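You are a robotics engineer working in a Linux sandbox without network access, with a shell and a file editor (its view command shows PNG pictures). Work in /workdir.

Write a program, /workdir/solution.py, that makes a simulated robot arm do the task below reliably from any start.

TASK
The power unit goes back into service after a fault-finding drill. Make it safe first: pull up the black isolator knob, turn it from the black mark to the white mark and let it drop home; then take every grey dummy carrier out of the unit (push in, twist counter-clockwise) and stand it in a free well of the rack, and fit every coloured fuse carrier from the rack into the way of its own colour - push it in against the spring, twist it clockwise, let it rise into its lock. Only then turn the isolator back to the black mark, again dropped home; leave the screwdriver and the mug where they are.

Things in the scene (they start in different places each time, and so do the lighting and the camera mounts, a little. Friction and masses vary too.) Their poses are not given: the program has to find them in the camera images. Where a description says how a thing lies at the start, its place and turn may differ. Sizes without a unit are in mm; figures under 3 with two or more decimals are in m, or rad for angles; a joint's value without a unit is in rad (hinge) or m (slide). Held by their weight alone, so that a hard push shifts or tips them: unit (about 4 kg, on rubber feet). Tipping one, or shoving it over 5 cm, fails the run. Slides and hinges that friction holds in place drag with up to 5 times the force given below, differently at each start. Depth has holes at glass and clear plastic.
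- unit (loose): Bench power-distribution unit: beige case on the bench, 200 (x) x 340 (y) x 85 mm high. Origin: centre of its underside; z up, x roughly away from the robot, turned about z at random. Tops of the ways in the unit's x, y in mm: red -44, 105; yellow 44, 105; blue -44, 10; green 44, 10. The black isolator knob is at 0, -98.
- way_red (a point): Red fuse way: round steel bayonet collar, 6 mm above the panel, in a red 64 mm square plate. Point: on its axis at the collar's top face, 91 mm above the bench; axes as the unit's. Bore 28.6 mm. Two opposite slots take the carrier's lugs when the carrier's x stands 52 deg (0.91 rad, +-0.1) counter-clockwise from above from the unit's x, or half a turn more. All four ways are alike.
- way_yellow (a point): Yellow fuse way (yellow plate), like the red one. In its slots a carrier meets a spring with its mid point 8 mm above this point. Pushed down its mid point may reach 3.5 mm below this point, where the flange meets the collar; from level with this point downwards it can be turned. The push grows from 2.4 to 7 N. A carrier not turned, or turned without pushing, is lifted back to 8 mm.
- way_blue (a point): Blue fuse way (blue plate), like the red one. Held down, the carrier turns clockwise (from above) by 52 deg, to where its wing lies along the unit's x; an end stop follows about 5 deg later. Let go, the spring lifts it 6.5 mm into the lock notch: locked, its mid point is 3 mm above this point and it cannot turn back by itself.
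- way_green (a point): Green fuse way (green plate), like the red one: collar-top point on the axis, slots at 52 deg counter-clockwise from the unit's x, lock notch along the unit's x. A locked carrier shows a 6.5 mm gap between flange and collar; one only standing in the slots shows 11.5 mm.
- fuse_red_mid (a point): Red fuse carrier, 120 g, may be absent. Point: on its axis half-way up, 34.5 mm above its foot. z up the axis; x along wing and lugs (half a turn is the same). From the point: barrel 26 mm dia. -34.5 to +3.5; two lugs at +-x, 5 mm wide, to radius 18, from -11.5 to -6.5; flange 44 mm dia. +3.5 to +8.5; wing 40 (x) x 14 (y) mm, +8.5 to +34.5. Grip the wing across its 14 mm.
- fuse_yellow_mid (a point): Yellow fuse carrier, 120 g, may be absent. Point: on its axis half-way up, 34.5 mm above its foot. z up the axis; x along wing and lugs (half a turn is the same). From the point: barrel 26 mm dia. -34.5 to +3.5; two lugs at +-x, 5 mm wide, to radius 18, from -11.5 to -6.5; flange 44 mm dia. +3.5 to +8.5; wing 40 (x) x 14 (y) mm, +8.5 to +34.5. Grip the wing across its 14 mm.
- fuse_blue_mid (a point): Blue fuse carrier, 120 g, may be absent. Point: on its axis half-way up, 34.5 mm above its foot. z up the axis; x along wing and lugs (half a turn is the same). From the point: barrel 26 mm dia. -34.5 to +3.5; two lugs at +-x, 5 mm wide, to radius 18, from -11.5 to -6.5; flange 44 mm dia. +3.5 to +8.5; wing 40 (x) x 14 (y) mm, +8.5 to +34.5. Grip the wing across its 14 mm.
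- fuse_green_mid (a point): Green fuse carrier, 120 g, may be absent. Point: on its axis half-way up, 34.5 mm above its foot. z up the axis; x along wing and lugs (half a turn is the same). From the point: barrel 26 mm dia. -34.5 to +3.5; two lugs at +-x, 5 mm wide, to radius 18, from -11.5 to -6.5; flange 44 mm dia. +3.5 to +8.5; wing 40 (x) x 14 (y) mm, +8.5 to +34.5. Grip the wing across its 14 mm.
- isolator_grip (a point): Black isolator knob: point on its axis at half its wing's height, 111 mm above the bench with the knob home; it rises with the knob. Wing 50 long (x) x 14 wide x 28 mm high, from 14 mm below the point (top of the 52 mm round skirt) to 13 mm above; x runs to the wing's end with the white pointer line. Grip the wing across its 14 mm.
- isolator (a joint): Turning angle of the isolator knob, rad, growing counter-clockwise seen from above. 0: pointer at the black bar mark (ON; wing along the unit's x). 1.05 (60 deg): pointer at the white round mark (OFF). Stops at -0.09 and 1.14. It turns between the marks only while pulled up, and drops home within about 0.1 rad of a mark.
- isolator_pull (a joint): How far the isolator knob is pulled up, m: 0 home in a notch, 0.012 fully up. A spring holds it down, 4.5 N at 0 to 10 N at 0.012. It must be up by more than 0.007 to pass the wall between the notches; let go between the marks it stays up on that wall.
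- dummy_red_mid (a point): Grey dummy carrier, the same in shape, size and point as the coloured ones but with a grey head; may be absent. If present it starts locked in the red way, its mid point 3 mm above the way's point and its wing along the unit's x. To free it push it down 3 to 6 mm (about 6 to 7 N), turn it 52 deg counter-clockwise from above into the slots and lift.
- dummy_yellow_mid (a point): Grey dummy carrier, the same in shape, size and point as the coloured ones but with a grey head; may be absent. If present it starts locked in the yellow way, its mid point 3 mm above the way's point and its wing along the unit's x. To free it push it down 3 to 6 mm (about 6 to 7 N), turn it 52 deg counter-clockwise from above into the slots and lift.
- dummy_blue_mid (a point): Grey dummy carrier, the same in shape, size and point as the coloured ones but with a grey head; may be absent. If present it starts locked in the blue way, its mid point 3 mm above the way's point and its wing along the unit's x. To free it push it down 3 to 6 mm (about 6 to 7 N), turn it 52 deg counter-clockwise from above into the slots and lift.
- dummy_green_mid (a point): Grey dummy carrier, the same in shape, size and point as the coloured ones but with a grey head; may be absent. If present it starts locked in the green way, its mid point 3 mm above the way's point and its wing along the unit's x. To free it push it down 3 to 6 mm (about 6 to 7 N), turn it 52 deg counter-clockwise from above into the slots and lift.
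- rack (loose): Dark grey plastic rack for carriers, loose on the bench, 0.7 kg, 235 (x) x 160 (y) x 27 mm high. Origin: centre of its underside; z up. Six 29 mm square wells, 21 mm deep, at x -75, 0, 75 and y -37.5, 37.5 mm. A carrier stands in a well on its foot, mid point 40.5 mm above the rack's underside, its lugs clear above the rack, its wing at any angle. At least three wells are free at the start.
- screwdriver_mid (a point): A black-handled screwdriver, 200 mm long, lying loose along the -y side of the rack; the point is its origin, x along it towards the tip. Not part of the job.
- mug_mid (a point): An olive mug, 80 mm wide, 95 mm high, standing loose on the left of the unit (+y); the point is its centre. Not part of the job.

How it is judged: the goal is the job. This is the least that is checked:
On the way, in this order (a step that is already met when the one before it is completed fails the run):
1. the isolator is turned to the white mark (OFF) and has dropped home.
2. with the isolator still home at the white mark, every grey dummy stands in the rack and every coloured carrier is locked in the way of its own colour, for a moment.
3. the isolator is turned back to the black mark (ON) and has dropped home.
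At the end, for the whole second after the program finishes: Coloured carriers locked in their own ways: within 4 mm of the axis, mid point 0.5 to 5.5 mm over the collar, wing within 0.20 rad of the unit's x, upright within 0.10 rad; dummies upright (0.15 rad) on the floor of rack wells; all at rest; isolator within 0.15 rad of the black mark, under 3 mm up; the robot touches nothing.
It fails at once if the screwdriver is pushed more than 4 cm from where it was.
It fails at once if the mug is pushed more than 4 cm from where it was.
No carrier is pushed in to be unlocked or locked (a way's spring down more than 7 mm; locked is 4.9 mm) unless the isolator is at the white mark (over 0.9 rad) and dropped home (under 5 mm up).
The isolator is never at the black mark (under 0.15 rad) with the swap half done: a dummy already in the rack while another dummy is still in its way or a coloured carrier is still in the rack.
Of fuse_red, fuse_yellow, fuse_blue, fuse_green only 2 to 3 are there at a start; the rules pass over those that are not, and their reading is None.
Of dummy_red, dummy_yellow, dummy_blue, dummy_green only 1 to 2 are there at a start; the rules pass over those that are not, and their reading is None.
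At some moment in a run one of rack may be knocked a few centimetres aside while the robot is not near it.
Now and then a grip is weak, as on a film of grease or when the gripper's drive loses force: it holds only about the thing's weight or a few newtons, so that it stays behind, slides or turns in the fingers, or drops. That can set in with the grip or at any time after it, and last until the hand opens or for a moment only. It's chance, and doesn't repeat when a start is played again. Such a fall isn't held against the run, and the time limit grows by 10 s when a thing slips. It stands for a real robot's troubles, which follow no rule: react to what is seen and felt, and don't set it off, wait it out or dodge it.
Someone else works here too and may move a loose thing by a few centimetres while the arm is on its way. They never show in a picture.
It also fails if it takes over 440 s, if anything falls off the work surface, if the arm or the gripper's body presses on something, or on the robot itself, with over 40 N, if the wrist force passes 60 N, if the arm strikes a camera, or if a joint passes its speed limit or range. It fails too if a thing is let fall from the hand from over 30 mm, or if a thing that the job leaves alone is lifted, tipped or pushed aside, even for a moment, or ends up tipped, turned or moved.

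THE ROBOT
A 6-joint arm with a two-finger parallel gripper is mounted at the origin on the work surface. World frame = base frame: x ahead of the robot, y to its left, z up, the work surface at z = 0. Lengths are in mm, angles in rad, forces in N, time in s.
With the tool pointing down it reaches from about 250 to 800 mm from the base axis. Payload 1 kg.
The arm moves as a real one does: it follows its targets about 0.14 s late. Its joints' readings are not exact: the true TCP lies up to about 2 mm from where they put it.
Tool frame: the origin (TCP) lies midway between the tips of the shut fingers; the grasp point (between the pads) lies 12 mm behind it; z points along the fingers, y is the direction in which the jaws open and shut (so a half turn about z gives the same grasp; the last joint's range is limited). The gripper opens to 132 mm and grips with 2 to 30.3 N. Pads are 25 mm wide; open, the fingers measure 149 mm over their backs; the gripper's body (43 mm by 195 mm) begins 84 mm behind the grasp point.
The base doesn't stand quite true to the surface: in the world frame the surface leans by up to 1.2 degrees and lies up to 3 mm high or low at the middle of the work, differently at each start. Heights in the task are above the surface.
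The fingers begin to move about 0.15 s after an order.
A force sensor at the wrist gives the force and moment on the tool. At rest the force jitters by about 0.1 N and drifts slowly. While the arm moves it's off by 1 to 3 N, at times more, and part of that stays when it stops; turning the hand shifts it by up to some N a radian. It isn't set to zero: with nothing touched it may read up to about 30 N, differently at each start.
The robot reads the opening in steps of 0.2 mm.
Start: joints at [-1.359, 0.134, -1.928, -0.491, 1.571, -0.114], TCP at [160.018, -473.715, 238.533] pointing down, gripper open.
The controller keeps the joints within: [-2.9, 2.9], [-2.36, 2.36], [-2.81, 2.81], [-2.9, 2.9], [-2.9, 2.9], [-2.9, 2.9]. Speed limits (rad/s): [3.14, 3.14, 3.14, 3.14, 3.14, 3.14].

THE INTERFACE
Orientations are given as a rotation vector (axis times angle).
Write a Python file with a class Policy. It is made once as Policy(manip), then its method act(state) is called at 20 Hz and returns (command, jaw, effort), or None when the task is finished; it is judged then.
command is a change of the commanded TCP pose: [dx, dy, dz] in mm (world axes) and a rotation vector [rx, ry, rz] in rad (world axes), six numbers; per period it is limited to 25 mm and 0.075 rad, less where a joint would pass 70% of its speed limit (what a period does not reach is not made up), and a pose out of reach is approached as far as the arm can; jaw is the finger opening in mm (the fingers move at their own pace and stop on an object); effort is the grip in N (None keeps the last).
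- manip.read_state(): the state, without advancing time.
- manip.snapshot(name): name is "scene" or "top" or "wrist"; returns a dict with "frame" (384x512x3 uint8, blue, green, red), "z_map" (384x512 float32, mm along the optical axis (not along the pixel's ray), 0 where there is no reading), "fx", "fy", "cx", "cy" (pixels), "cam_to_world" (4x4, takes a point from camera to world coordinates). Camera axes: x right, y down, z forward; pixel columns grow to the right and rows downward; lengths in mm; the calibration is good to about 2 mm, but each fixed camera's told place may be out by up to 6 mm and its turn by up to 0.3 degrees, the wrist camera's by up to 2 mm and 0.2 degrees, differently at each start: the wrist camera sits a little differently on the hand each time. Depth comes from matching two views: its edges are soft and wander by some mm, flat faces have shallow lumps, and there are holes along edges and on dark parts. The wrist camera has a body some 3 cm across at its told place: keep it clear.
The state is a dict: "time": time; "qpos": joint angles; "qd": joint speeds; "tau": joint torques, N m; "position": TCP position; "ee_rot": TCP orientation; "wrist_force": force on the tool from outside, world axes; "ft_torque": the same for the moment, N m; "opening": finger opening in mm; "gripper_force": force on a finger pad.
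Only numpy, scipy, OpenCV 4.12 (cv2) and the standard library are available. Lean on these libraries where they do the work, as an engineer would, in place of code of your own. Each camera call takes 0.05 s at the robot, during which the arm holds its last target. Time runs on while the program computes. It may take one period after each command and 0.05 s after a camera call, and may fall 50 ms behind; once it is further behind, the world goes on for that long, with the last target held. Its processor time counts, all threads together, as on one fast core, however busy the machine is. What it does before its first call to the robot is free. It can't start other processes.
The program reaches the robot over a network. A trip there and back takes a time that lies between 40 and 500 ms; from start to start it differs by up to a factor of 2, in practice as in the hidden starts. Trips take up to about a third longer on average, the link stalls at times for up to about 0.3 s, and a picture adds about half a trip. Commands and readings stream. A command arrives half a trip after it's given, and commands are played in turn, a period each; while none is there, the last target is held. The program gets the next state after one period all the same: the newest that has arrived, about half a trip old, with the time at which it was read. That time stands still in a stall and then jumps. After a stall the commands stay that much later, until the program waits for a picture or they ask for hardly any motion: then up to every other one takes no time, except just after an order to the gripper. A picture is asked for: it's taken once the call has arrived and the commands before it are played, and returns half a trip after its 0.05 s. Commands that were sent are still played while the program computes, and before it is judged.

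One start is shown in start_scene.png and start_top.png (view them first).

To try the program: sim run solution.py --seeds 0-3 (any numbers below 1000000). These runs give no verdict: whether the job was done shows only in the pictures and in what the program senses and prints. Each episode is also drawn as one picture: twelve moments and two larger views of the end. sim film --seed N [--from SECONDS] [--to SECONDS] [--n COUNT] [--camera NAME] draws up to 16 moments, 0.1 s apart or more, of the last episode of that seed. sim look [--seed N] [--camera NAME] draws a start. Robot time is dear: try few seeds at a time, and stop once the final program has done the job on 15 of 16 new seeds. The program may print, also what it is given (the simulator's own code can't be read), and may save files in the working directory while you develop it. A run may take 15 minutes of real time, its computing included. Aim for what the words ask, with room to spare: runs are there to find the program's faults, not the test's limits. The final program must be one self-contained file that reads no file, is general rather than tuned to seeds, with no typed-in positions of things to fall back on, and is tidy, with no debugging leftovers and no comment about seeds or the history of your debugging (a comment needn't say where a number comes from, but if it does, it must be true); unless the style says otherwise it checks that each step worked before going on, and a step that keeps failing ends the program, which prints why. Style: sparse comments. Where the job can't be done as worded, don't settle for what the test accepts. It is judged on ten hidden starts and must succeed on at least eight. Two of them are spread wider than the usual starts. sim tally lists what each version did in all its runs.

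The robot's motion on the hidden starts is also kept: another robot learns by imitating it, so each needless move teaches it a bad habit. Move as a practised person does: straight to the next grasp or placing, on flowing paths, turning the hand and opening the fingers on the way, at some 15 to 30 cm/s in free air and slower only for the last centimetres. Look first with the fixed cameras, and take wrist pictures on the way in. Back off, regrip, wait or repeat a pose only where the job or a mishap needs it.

View /workdir/start_scene.png

View /workdir/start_top.png

```bash
cd /workdir; ls -la; sim --help; sim run --help; sim film --help; sim look --help; nproc; python3 -c "import sys,numpy,scipy;print(sys.version,numpy.__version__,scipy.__version__)"
```

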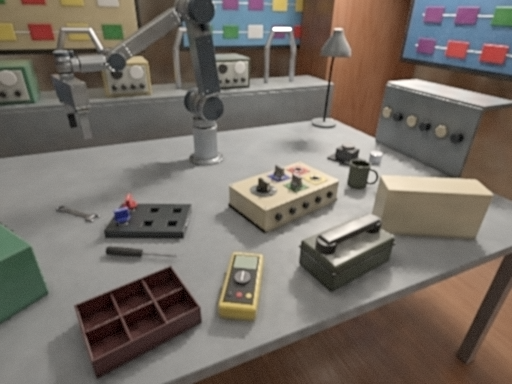

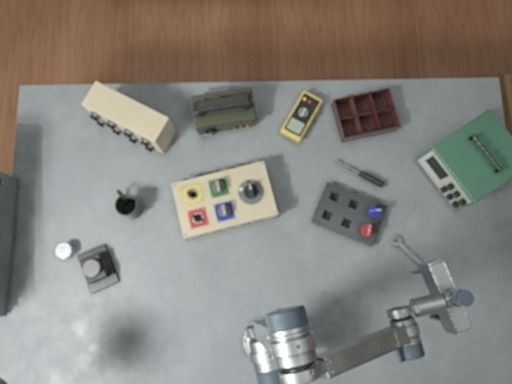

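```text
total 532
drwxr-xr-x  3 agent agent   4096 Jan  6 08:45 .
drwxr-xr-x 23 root  root    4096 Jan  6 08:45 ..
drwxr-xr-x  2 agent agent   4096 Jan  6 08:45 pics
-rw-r--r--  1 agent agent 280263 Jan  1  1970 start_scene.png
-rw-r--r--  1 agent agent 247955 Jan  1  1970 start_top.png
usage: sim [-h] {run,look,film,tally} ...

positional arguments:
  {run,look,film,tally}

options:
  -h, --help            show this help message and exit
usage: sim run [-h] [--seeds SEEDS] [--film] program

positional arguments:
  program

options:
  -h, --help     show this help message and exit
  --seeds SEEDS
  --film
usage: sim film [-h] [--seed SEED] [--from START] [--to STOP] [--n N]
                [--camera CAMERA]

options:
  -h, --help       show this help message and exit
  --seed SEED
  --from START
  --to STOP
  --n N
  --camera CAMERA
usage: sim look [-h] [--seed SEED] [--camera CAMERA]

options:
  -h, --help       show this help message and exit
  --seed SEED
  --camera CAMERA
4
3.13.15 (main, Aug  5 2026, 12:25:43) [GCC 15.3.0] 2.3.5 1.16.1
```

```bash
cd /workdir; mkdir -p data; cat > cap.py <<'E'
import numpy as np, pickle, os, glob
class Policy:
    def __init__(s,m): s.m=m
    def act(s,st):
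        d={'st':st}
        for n in ('top','scene','wrist'):
            d[n]=s.m.snapshot(n)
            print(n,s.m.read_state()['time'])
        d['top2']=s.m.snapshot('top')
        print(st)
        k=len(glob.glob('/workdir/data/cap_*'))
        import time
        pickle.dump(d,open('/workdir/data/cap_%03d_%d.pkl'%(k,int(abs(st['wrist_force'][0])*1000)),'wb'))
        return None
E
time sim run cap.py --seeds 0-3; ls data pics
```

```text
seed 0: ran (3.94 s)
  peaks (forces smoothed over 0.04 s; joint_speed as a share of its limit): {'wrist_N': 0.01, 'joint_speed': 0.0}
  printed:
    top 0.4833
    scene 1.1833
    wrist 1.7667
    {'time': 0.0, 'qpos': array([-1.35879825,  0.13447326, -1.92932778, -0.49062131,  1.57079923,
           -0.11380322]), 'qd': array([ 0.00093289, -0.00057537, -0.0020001 , -0.00199648, -0.00153316,
            0.00019012]), 'tau': array([-5.94255565e-02, -1.21457589e+01,  9.61572143e+00, -1.95015381e+00,
            9.03459219e-04,  1.76425296e-03]), 'position': array([ 159.89053919, -473.11735741,  237.59228442]), 'ee_rot': array([-2.55100461,  1.83082072,  0.00276955]), 'wrist_force': array([  5.10058946,   9.81275245, -16.43696069]), 'ft_torque': array([ 0.32922926, -0.01292328,  0.09504864]), 'gripper_force': 0.0, 'opening': 131.76}
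seed 1: ran (3.23 s)
  peaks (forces smoothed over 0.04 s; joint_speed as a share of its limit): {'wrist_N': 0.04, 'joint_speed': 0.0}
  printed:
    top 0.35
    scene 0.7917
    wrist 1.2417
    {'time': 0.0, 'qpos': array([-1.35881068,  0.13447217, -1.9283371 , -0.49063169,  1.57079247,
           -0.11379887]), 'qd': array([-4.20960274e-04,  1.88345853e-04,  3.03389959e-03,  6.36462372e-05,
            2.21028140e-03,  1.64402640e-03]), 'tau': array([ 2.04527608e-01, -1.68935155e+01,  1.26695384e+01, -1.94082852e+00,
            1.96241748e-02,  4.25193112e-03]), 'position': array([ 159.96136333, -473.4826824 ,  238.03797313]), 'ee_rot': array([-2.55154073e+00,  1.83123792e+00,  1.61122935e-03]), 'wrist_force': array([ 1.4638837 , -9.34806727, -4.2383114 ]), 'ft_torque': array([ 0.02898465, -0.00160004,  0.02207122]), 'gripper_force': 0.0, 'opening': 131.76}
seed 2: ran (3.3 s)
  peaks (forces smoothed over 0.04 s; joint_speed as a share of its limit): {'wrist_N': 0.01, 'joint_speed': 0.0}
  printed:
    top 0.3333
    scene 0.85
    wrist 1.3417
    {'time': 0.0, 'qpos': array([-1.35879044,  0.13446594, -1.92932862, -0.49062446,  1.57079938,
           -0.11379741]), 'qd': array([-0.0004979 , -0.00074819,  0.00173684,  0.00064035,  0.00137181,
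           -0.00126541]), 'tau': array([-1.21292686e-01, -1.66745346e+01,  9.62278246e+00, -1.95025463e+00,
           -1.72078994e-03, -3.44239073e-03]), 'position': array([ 159.89436561, -473.11655402,  237.59603023]), 'ee_rot': array([-2.55101163,  1.83082188,  0.00275822]), 'wrist_force': array([ -0.38127367,  -3.56771719, -14.1039681 ]), 'ft_torque': array([ 0.0751532 , -0.21374202,  0.05286497]), 'gripper_force': 0.0, 'opening': 131.76}
seed 3: ran (3.68 s)
  peaks (forces smoothed over 0.04 s; joint_speed as a share of its limit): {'wrist_N': 0.01, 'joint_speed': 0.0}
  printed:
    top 0.425
    scene 0.975
    wrist 1.5
    {'time': 0.0, 'qpos': array([-1.35878507,  0.13447829, -1.92932749, -0.49061936,  1.57080833,
           -0.11379983]), 'qd': array([-0.00092768,  0.00113952, -0.00011924,  0.00153801, -0.00074581,
           -0.00121022]), 'tau': array([-2.56497656e-01, -1.23069517e+01,  9.56980507e+00, -1.93867457e+00,
           -1.00542277e-02, -7.05762257e-04]), 'position': array([ 159.89861621, -473.11446473,  237.58961318]), 'ee_rot': array([-2.55100445,  1.8308017 ,  0.00276776]), 'wrist_force': array([ 4.6296318 , -0.01387532,  0.44160733]), 'ft_torque': array([-0.00828622, -0.05880163,  0.04152465]), 'gripper_force': 0.0, 'opening': 131.76}
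4 run
data:
cap_000_1463.pkl
cap_001_381.pkl
cap_002_4629.pkl
cap_003_5100.pkl

pics:

real	0m6.160s
user	0m0.026s
sys	0m0.007s
```

```bash
cd /workdir; cat > v.py <<'E'
import pickle,glob,numpy as np,cv2
from scipy.spatial.transform import Rotation as R
np.set_printoptions(precision=3,suppress=True,linewidth=150)
rows=[]
for f in sorted(glob.glob('data/cap_*')):
    d=pickle.load(open(f,'rb'))
    st=d['st'];T=np.eye(4);T[:3,:3]=R.from_rotvec(st['ee_rot']).as_matrix();T[:3,3]=st['position']
    print(f)
    for n in ('top','scene','wrist'):
        s=d[n];print(n,s['fx'],s['fy'],s['cx'],s['cy'],list(s.keys()));print(s['cam_to_world'])
    print(np.linalg.inv(T)@d['wrist']['cam_to_world'])
    s=d['top'];z=s['z_map'];v,u=np.mgrid[:384,:512]
    P=np.stack([(u-s['cx'])/s['fx']*z,(v-s['cy'])/s['fy']*z,z],-1)@s['cam_to_world'][:3,:3].T+s['cam_to_world'][:3,3]
    h=cv2.applyColorMap(np.clip((P[...,2]+20)*1.6,0,255).astype('u1'),cv2.COLORMAP_JET);h[z==0]=0
    rows.append(np.hstack([s['frame'],h,d['wrist']['frame']]))
cv2.imwrite('a.png',np.vstack(rows))
E
python3 v.py
```

View /workdir/a.png

```text
data/cap_000_1463.pkl
top 418.55119259597745 418.55119259597745 251.22438562655844 193.9077372233749 ['frame', 'z_map', 'fx', 'fy', 'cx', 'cy', 'cam_to_world']
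[[  -0.02    -0.983    0.18   229.966]
 [  -1.       0.02     0.001   36.6  ]
 [  -0.004   -0.18    -0.984 1544.837]
 [   0.       0.       0.       1.   ]]
scene 328.8024232446711 328.8024232446711 256.31076218078186 188.0758511378704 ['frame', 'z_map', 'fx', 'fy', 'cx', 'cy', 'cam_to_world']
[[   0.44     0.41    -0.799 1384.259]
 [   0.898   -0.2      0.392 -394.733]
 [   0.      -0.89    -0.456  590.804]
 [   0.       0.       0.       1.   ]]
wrist 344.769510122923 344.769510122923 250.6692338889389 193.69683087216188 ['frame', 'z_map', 'fx', 'fy', 'cx', 'cy', 'cam_to_world']
[[  -0.948   -0.309   -0.082  199.851]
 [  -0.319    0.915    0.246 -536.551]
 [  -0.       0.259   -0.966  394.762]
 [   0.       0.       0.       1.   ]]
[[  -0.001   -0.966   -0.258   72.303]
 [   1.      -0.001   -0.     -17.63 ]
 [   0.      -0.258    0.966 -156.82 ]
 [   0.       0.       0.       1.   ]]
data/cap_001_381.pkl
top 418.55119259597745 418.55119259597745 251.22438562655844 193.9077372233749 ['frame', 'z_map', 'fx', 'fy', 'cx', 'cy', 'cam_to_world']
[[   0.014   -0.98     0.197  210.4  ]
 [  -1.      -0.016   -0.006   30.425]
 [   0.009   -0.197   -0.98  1544.282]
 [   0.       0.       0.       1.   ]]
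scene 328.8024232446711 328.8024232446711 256.31076218078186 188.0758511378704 ['frame', 'z_map', 'fx', 'fy', 'cx', 'cy', 'cam_to_world']
[[   0.411    0.444   -0.796 1388.667]
 [   0.912   -0.207    0.356 -376.528]
 [  -0.007   -0.872   -0.489  626.269]
 [   0.       0.       0.       1.   ]]
wrist 344.769510122923 344.769510122923 250.6692338889389 193.69683087216188 ['frame', 'z_map', 'fx', 'fy', 'cx', 'cy', 'cam_to_world']
[[  -0.948   -0.309   -0.083  199.811]
 [  -0.319    0.915    0.247 -536.308]
 [  -0.001    0.26    -0.966  394.175]
 [   0.       0.       0.       1.   ]]
[[  -0.001   -0.966   -0.258   72.274]
 [   1.      -0.001   -0.     -17.634]
 [   0.      -0.258    0.966 -156.745]
 [   0.       0.       0.       1.   ]]
data/cap_002_4629.pkl
top 418.55119259597745 418.55119259597745 251.22438562655844 193.9077372233749 ['frame', 'z_map', 'fx', 'fy', 'cx', 'cy', 'cam_to_world']
[[   0.023   -0.982    0.189  198.237]
 [  -1.      -0.021    0.013   26.183]
 [  -0.009   -0.189   -0.982 1538.758]
 [   0.       0.       0.       1.   ]]
scene 328.8024232446711 328.8024232446711 256.31076218078186 188.0758511378704 ['frame', 'z_map', 'fx', 'fy', 'cx', 'cy', 'cam_to_world']
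[[   0.417    0.463   -0.782 1377.465]
 [   0.909   -0.205    0.363 -386.922]
 [   0.007   -0.862   -0.506  643.566]
 [   0.       0.       0.       1.   ]]
wrist 344.769510122923 344.769510122923 250.6692338889389 193.69683087216188 ['frame', 'z_map', 'fx', 'fy', 'cx', 'cy', 'cam_to_world']
[[  -0.948   -0.309   -0.083  199.816]
 [  -0.319    0.915    0.247 -536.307]
 [  -0.001    0.26    -0.966  394.171]
 [   0.       0.       0.       1.   ]]
[[  -0.001   -0.966   -0.258   72.273]
 [   1.      -0.001   -0.     -17.636]
 [   0.      -0.258    0.966 -156.748]
 [   0.       0.       0.       1.   ]]
data/cap_003_5100.pkl
top 418.55119259597745 418.55119259597745 251.22438562655844 193.9077372233749 ['frame', 'z_map', 'fx', 'fy', 'cx', 'cy', 'cam_to_world']
[[  -0.007   -0.982    0.19   222.441]
 [  -1.       0.009    0.009    7.394]
 [  -0.01    -0.19    -0.982 1521.954]
 [   0.       0.       0.       1.   ]]
scene 328.8024232446711 328.8024232446711 256.31076218078186 188.0758511378704 ['frame', 'z_map', 'fx', 'fy', 'cx', 'cy', 'cam_to_world']
[[   0.418    0.451   -0.788 1371.801]
 [   0.908   -0.194    0.371 -381.141]
 [   0.014   -0.871   -0.491  641.359]
 [   0.       0.       0.       1.   ]]
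wrist 344.769510122923 344.769510122923 250.6692338889389 193.69683087216188 ['frame', 'z_map', 'fx', 'fy', 'cx', 'cy', 'cam_to_world']
[[  -0.948   -0.309   -0.083  199.81 ]
 [  -0.319    0.915    0.247 -536.308]
 [  -0.001    0.26    -0.966  394.172]
 [   0.       0.       0.       1.   ]]
[[  -0.001   -0.966   -0.258   72.273]
 [   1.      -0.001   -0.     -17.637]
 [   0.      -0.258    0.966 -156.746]
 [   0.       0.       0.       1.   ]]
```

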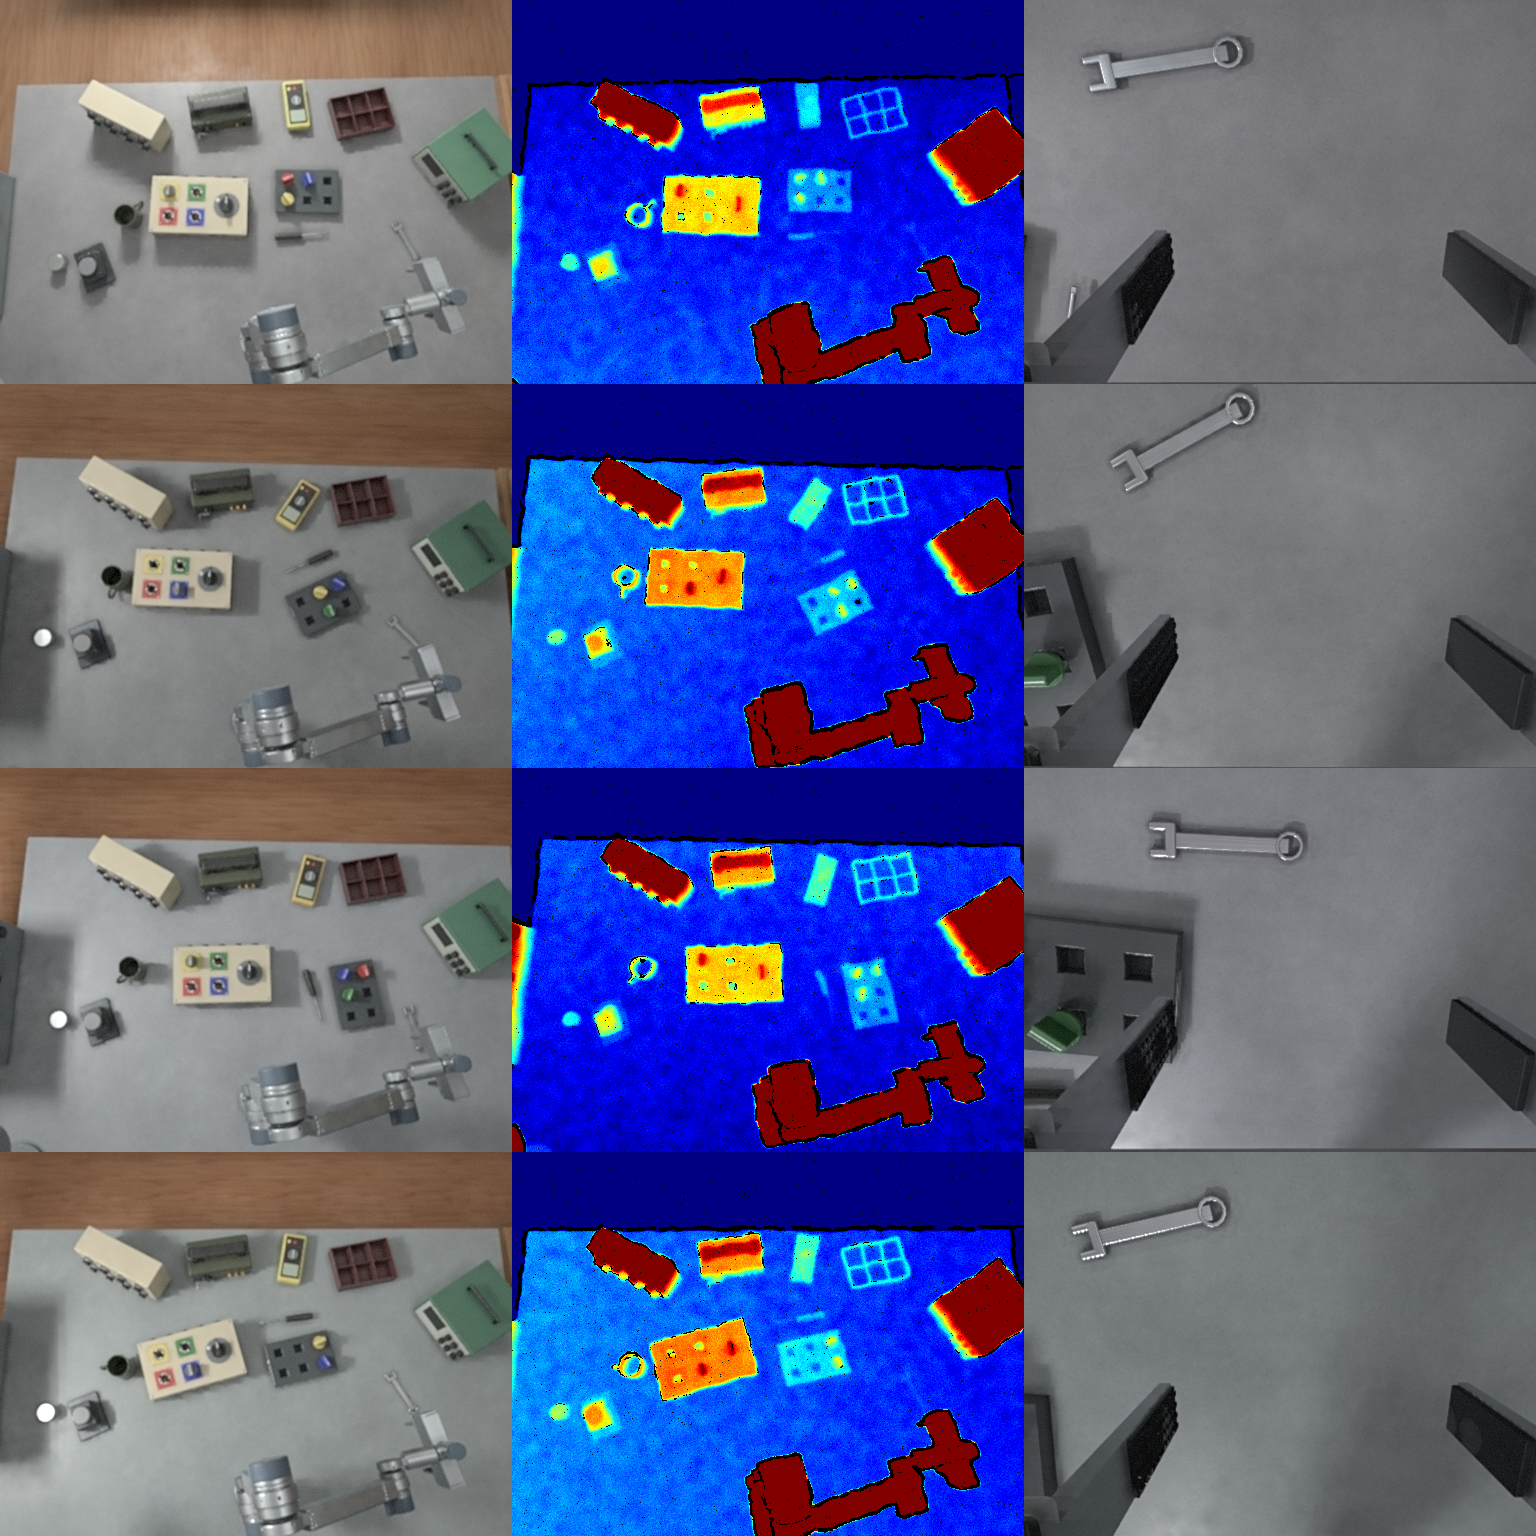

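```bash
cd /workdir; cat > v2.py <<'E'
import pickle,glob,numpy as np,cv2
rows=[]
for f in sorted(glob.glob('data/cap_*')):
    d=pickle.load(open(f,'rb'))
    s=d['top'];z=s['z_map'];v,u=np.mgrid[:384,:512]
    P=np.stack([(u-s['cx'])/s['fx']*z,(v-s['cy'])/s['fy']*z,z],-1)@s['cam_to_world'][:3,:3].T+s['cam_to_world'][:3,3]
    m=(z>0)&(abs(P[...,2])<30)&(P[...,0]<800)&(abs(P[...,1])<650)
    for t in (15,8,5,4):
        A=np.c_[P[m][:,:2],np.ones(m.sum())];c=np.linalg.lstsq(A,P[m][:,2],rcond=None)[0]
        H=P[...,2]-P[...,:2]@c[:2]-c[2]; m=(z>0)&(abs(H)<t)&(P[...,0]<800)&(abs(P[...,1])<650)
    print(c,H[m].std())
    h=cv2.applyColorMap(np.clip((H+10)*2,0,255).astype('u1'),cv2.COLORMAP_JET);h[z==0]=0
    rows.append(cv2.resize(np.hstack([s['frame'][130:270,120:400],h[130:270,120:400]]),None,fx=3,fy=3,interpolation=cv2.INTER_CUBIC))
cv2.imwrite('a.png',np.vstack(rows))
E
python3 v2.py
```

View /workdir/a.png

```text
[-1.76010522e-02  3.90620008e-03  8.13149871e+00] 2.170092658146513
[0.00652315 0.01418323 4.19911575] 2.1661137227903247
[ 1.91811080e-02  2.59452002e-03 -7.70200926e+00] 2.1595412107527405
[-1.27219924e-04  1.27876620e-02  1.19134137e+01] 2.157294203471254
```

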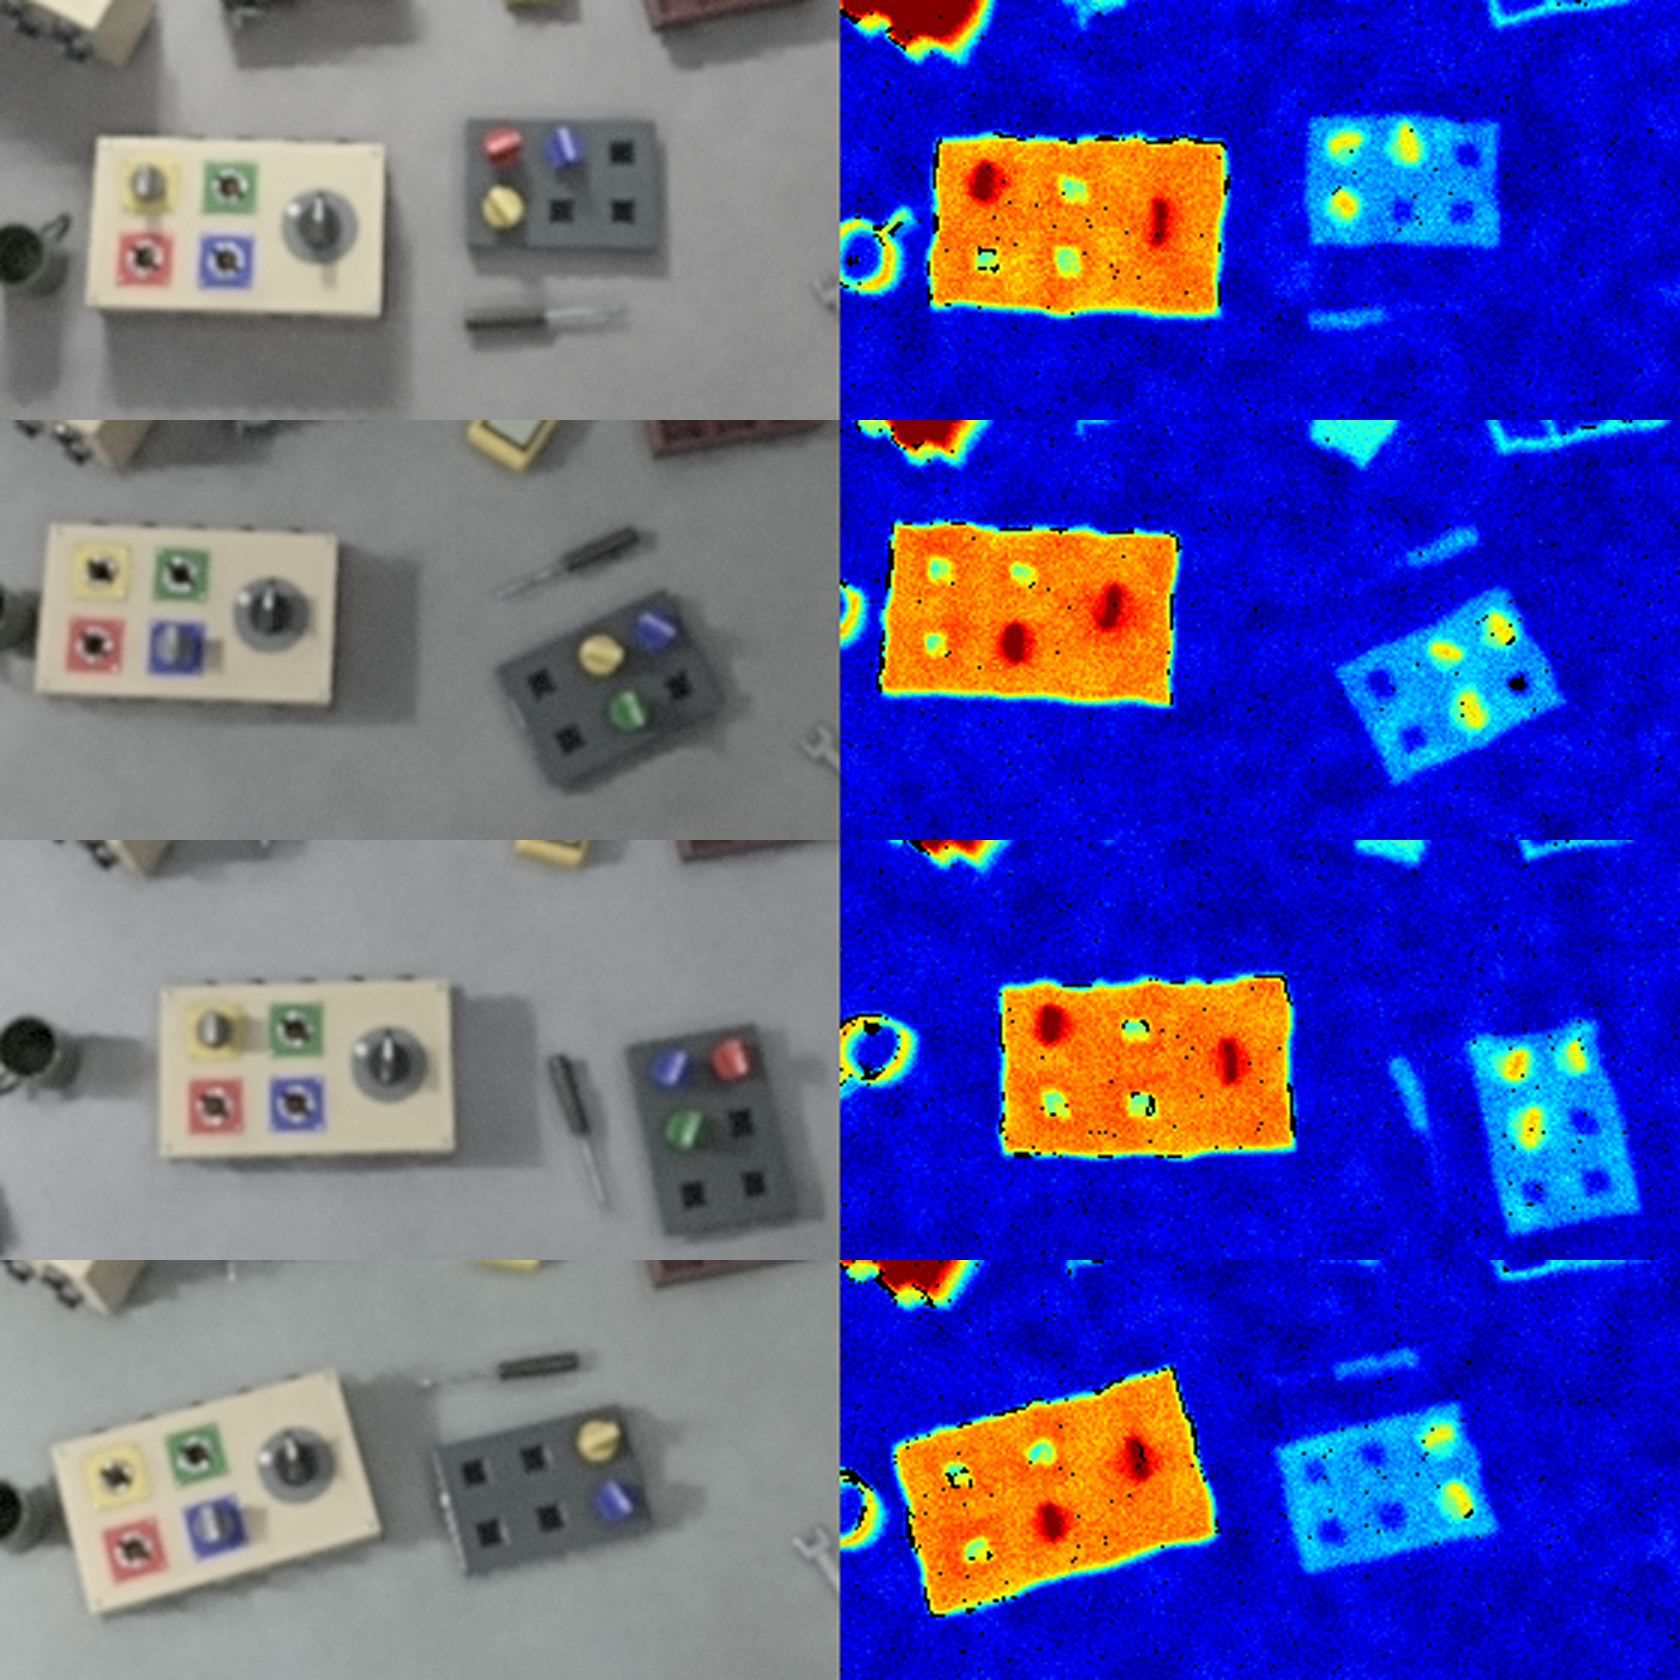

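```bash
cd /workdir; cat > ex1.py <<'E'
import numpy as np, pickle, cv2, time
from scipy.spatial.transform import Rotation as R
def cloud(s):
    z=s['z_map'];v,u=np.mgrid[:384,:512]
    return np.stack([(u-s['cx'])/s['fx']*z,(v-s['cy'])/s['fy']*z,z],-1)@s['cam_to_world'][:3,:3].T+s['cam_to_world'][:3,3]
def coarse(s):
    P=cloud(s);z=s['z_map']
    ok=(z>0)&(P[...,0]<800)&(abs(P[...,1])<650);m=ok&(abs(P[...,2])<30)
    for t in (15,8,5,4):
        A=np.c_[P[m][:,:2],np.ones(m.sum())];c=np.linalg.lstsq(A,P[m][:,2],rcond=None)[0]
        H=P[...,2]-P[...,:2]@c[:2]-c[2]; m=ok&(abs(H)<t)
    out=[]
    for lo,hi,size in((65,140,(200,340)),(16,80,(160,235))):
        mk=cv2.morphologyEx((ok&(H>lo)&(H<hi)).astype('u1'),cv2.MORPH_OPEN,np.ones((3,3)))
        n,l=cv2.connectedComponents(mk);best=None
        for i in range(1,n):
            p=P[l==i][:,:2].astype('f4')
            if len(p)<500:continue
            cc,wh,a=cv2.minAreaRect(p);a=np.radians(a)
            if wh[0]>wh[1]:wh=wh[::-1];a+=np.pi/2
            e=abs(np.array(wh)-size).sum()
            if best is None or e<best[0]:best=(e,np.array(cc),(a+np.pi/2)%np.pi-np.pi/2)
        out.append(best)
    return c,out
def down(y): return R.from_euler('z',y)*R.from_euler('x',np.pi)
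class Policy:
    def __init__(s,m): s.m=m;s.g=None;s.log=[];s.pics=[]
    def act(s,st):
        s.st=st
        if s.g is None:
            s.p=st['position'].copy();s.r=R.from_rotvec(st['ee_rot']);s.jaw=132;s.g=s.run()
        s.log.append((st,s.p.copy(),s.r.as_rotvec()))
        try: return next(s.g)
        except StopIteration:
            pickle.dump((s.log,s.pics),open('/workdir/data/ex1_%d.pkl'%abs(s.log[0][0]['wrist_force'][0]*1000),'wb'));return None
    def go(s,p,y,v=250):
        p0=s.p.copy();r0=s.r;d=(down(y)*r0.inv()).as_rotvec()
        n=int(max(np.linalg.norm(p-p0)/v*1.5,np.linalg.norm(d)*1.5/1.2,.4)*20)+1
        for i in range(1,n+1):
            t=i/n;t=t*t*(3-2*t);pn=p0+(p-p0)*t
            c=np.r_[pn-s.p,(R.from_rotvec(d*t)*r0*s.r.inv()).as_rotvec()];s.p=pn;s.r=R.from_rotvec(d*t)*r0
            yield c,s.jaw,30
    def wait(s,n):
        for i in range(n): yield np.zeros(6),s.jaw,30
    def snap(s,n='wrist'):
        k=s.m.snapshot(n);k['st']=s.m.read_state();k['cmd']=(s.p.copy(),s.r.as_rotvec());s.pics.append(k);return k
    def run(s):
        c,(u,r)=coarse(s.snap('top'));print(c,u,r)
        s.jaw=45
        yield from s.go(np.r_[r[1],160],0);s.snap();yield from s.wait(10);s.snap()
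        yield from s.go(np.r_[r[1],100],0.6);s.snap();yield from s.wait(10);s.snap()
        yield from s.go(np.r_[r[1],200],0)
        U=R.from_euler('z',u[2]).as_matrix()[:2,:2]
        yield from s.go(np.r_[u[1]+U@[0,-98],190],u[2]);s.snap();yield from s.wait(10);s.snap()
        yield from s.go(np.r_[u[1]+U@[-44,10],160],u[2]);s.snap()
        yield from s.go(np.r_[u[1]+U@[44,105],160],u[2]+.91);s.snap()
        s.jaw=14
        yield from s.go(np.r_[u[1]+U@[44,105],160],u[2]+.91-np.pi/2);yield from s.wait(10);s.snap()
E
sim run ex1.py --seeds 0-1; cat > v3.py <<'E'
import pickle,glob,numpy as np,cv2
from scipy.spatial.transform import Rotation as R
from ex1 import cloud
np.set_printoptions(precision=3,suppress=True,linewidth=150)
for j,f in enumerate(sorted(glob.glob('data/ex1_*'))):
    log,pics=pickle.load(open(f,'rb'));ims=[]
    for k in pics[1:]:
        st=k['st'];T=np.eye(4);T[:3,:3]=R.from_rotvec(st['ee_rot']).as_matrix();T[:3,3]=st['position']
        print(st['time'],st['position']-k['cmd'][0],(R.from_rotvec(st['ee_rot'])*R.from_rotvec(k['cmd'][1]).inv()).as_rotvec(),(np.linalg.inv(T)@k['cam_to_world'])[:3,3],st['wrist_force'])
    for i in (1,3,5,7,8,9):
        k=pics[i];h=cv2.applyColorMap(np.clip((cloud(k)[...,2]+10)*1.7,0,255).astype('u1'),cv2.COLORMAP_JET);h[k['z_map']==0]=0
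        ims.append(np.vstack([k['frame'],h]))
    cv2.imwrite('a%d.png'%j,np.vstack([np.hstack(ims[:3]),np.hstack(ims[3:])]))
E
python3 v3.py
```

View /workdir/a0.png

View /workdir/a1.png

```text
seed 0: ran (20.24 s, 0.05 s of it while the program computed)
  peaks (forces smoothed over 0.04 s; joint_speed as a share of its limit): {'wrist_N': 0.92, 'joint_speed': 0.37}
  printed:
    [-1.27219924e-04  1.27876620e-02  1.19134137e+01] (np.float64(7.6719512939453125), array([460.42605591, 230.48925781]), np.float64(0.27498563046251334)) (np.float64(11.74237060546875), array([ 468.02127075, -158.94538879]), np.float64(0.21203842256810068))
seed 1: ran (19.02 s, 0.05 s of it while the program computed)
  peaks (forces smoothed over 0.04 s; joint_speed as a share of its limit): {'wrist_N': 0.75, 'joint_speed': 0.37}
  printed:
    [-1.76010522e-02  3.90620008e-03  8.13149871e+00] (np.float64(8.933761596679688), array([464.49884033, 225.57629395]), np.float64(-0.0237741722091922)) (np.float64(6.6868438720703125), array([ 523.14813232, -169.46234131]), np.float64(-0.024092553117510462))
seed 0 drawn, picture: /workdir/pics/film_6_0.png
seed 1 drawn, picture: /workdir/pics/film_6_1.png
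2 run
3.8167 [-0.096 -0.756  0.898] [-0.001 -0.003 -0.002] [  69.792  -14.961 -157.209] [ 3.788 -2.706 -4.616]
4.9 [ 0.058 -0.235  0.497] [-0.    -0.001  0.   ] [  72.271  -17.632 -156.753] [ 3.128 -2.758 -4.32 ]
6.2083 [ 1.624 -0.754  2.067] [-0.    -0.003 -0.006] [  73.314  -13.433 -162.146] [ 1.285  0.028 -3.965]
7.2167 [ 0.126 -0.091  0.375] [ 0.001 -0.001  0.   ] [  72.272  -17.636 -156.77 ] [ 1.702  0.183 -3.972]
10.4583 [-0.683 -0.721  0.872] [-0.    -0.002  0.   ] [  73.326  -13.073 -158.019] [ 3.671 -2.994 -3.986]
11.4333 [ 0.007 -0.192  0.461] [-0.    -0.001  0.   ] [  72.245  -17.629 -156.7  ] [ 3.506 -2.948 -4.311]
12.7083 [ 0.782 -0.487  1.293] [ 0.    -0.002  0.002] [  76.699   -8.005 -160.053] [ 3.368 -3.128 -3.528]
14.4583 [-0.846 -1.203 -0.786] [-0.001 -0.    -0.004] [  67.077  -15.065 -156.076] [-0.188  1.108 -4.719]
17.5417 [-0.024 -0.095  0.52 ] [-0.001 -0.001  0.   ] [  72.255  -17.65  -156.726] [ 3.269 -6.634 -4.198]
3.9167 [-0.356 -0.941  1.047] [-0.    -0.002 -0.001] [  70.683  -15.876 -157.035] [ -3.976   5.64  -16.883]
5.225 [ 0.13  -0.59   0.939] [-0.    -0.002  0.   ] [  72.273  -17.637 -156.748] [ -4.09    5.732 -16.681]
6.625 [ 2.392 -1.432  3.053] [-0.001 -0.006 -0.009] [  73.28   -13.402 -162.748] [ -5.276   0.902 -16.431]
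7.7667 [ 0.185 -0.343  0.816] [ 0.001 -0.002  0.001] [  72.278  -17.628 -156.757] [ -4.858   0.752 -16.592]
11.15 [-0.06  -1.085  1.047] [ 0.    -0.003 -0.001] [  69.823  -12.648 -157.921] [ -4.925   3.397 -16.927]
12.2583 [ 0.117 -0.562  0.939] [ 0.    -0.002  0.   ] [  72.271  -17.635 -156.749] [ -4.728   3.457 -16.701]
13.7417 [ 0.586 -0.71   1.282] [ 0.    -0.003  0.   ] [  76.518   -7.991 -158.407] [ -4.57    3.234 -16.54 ]
15.5833 [-0.246 -1.216  1.158] [ 0.002 -0.002 -0.002] [  67.634  -15.947 -156.889] [ -3.191  -4.148 -16.643]
18.7583 [-0.008 -0.436  0.759] [-0.001 -0.002  0.   ] [  72.259  -17.657 -156.735] [ -1.945   8.033 -16.45 ]
```

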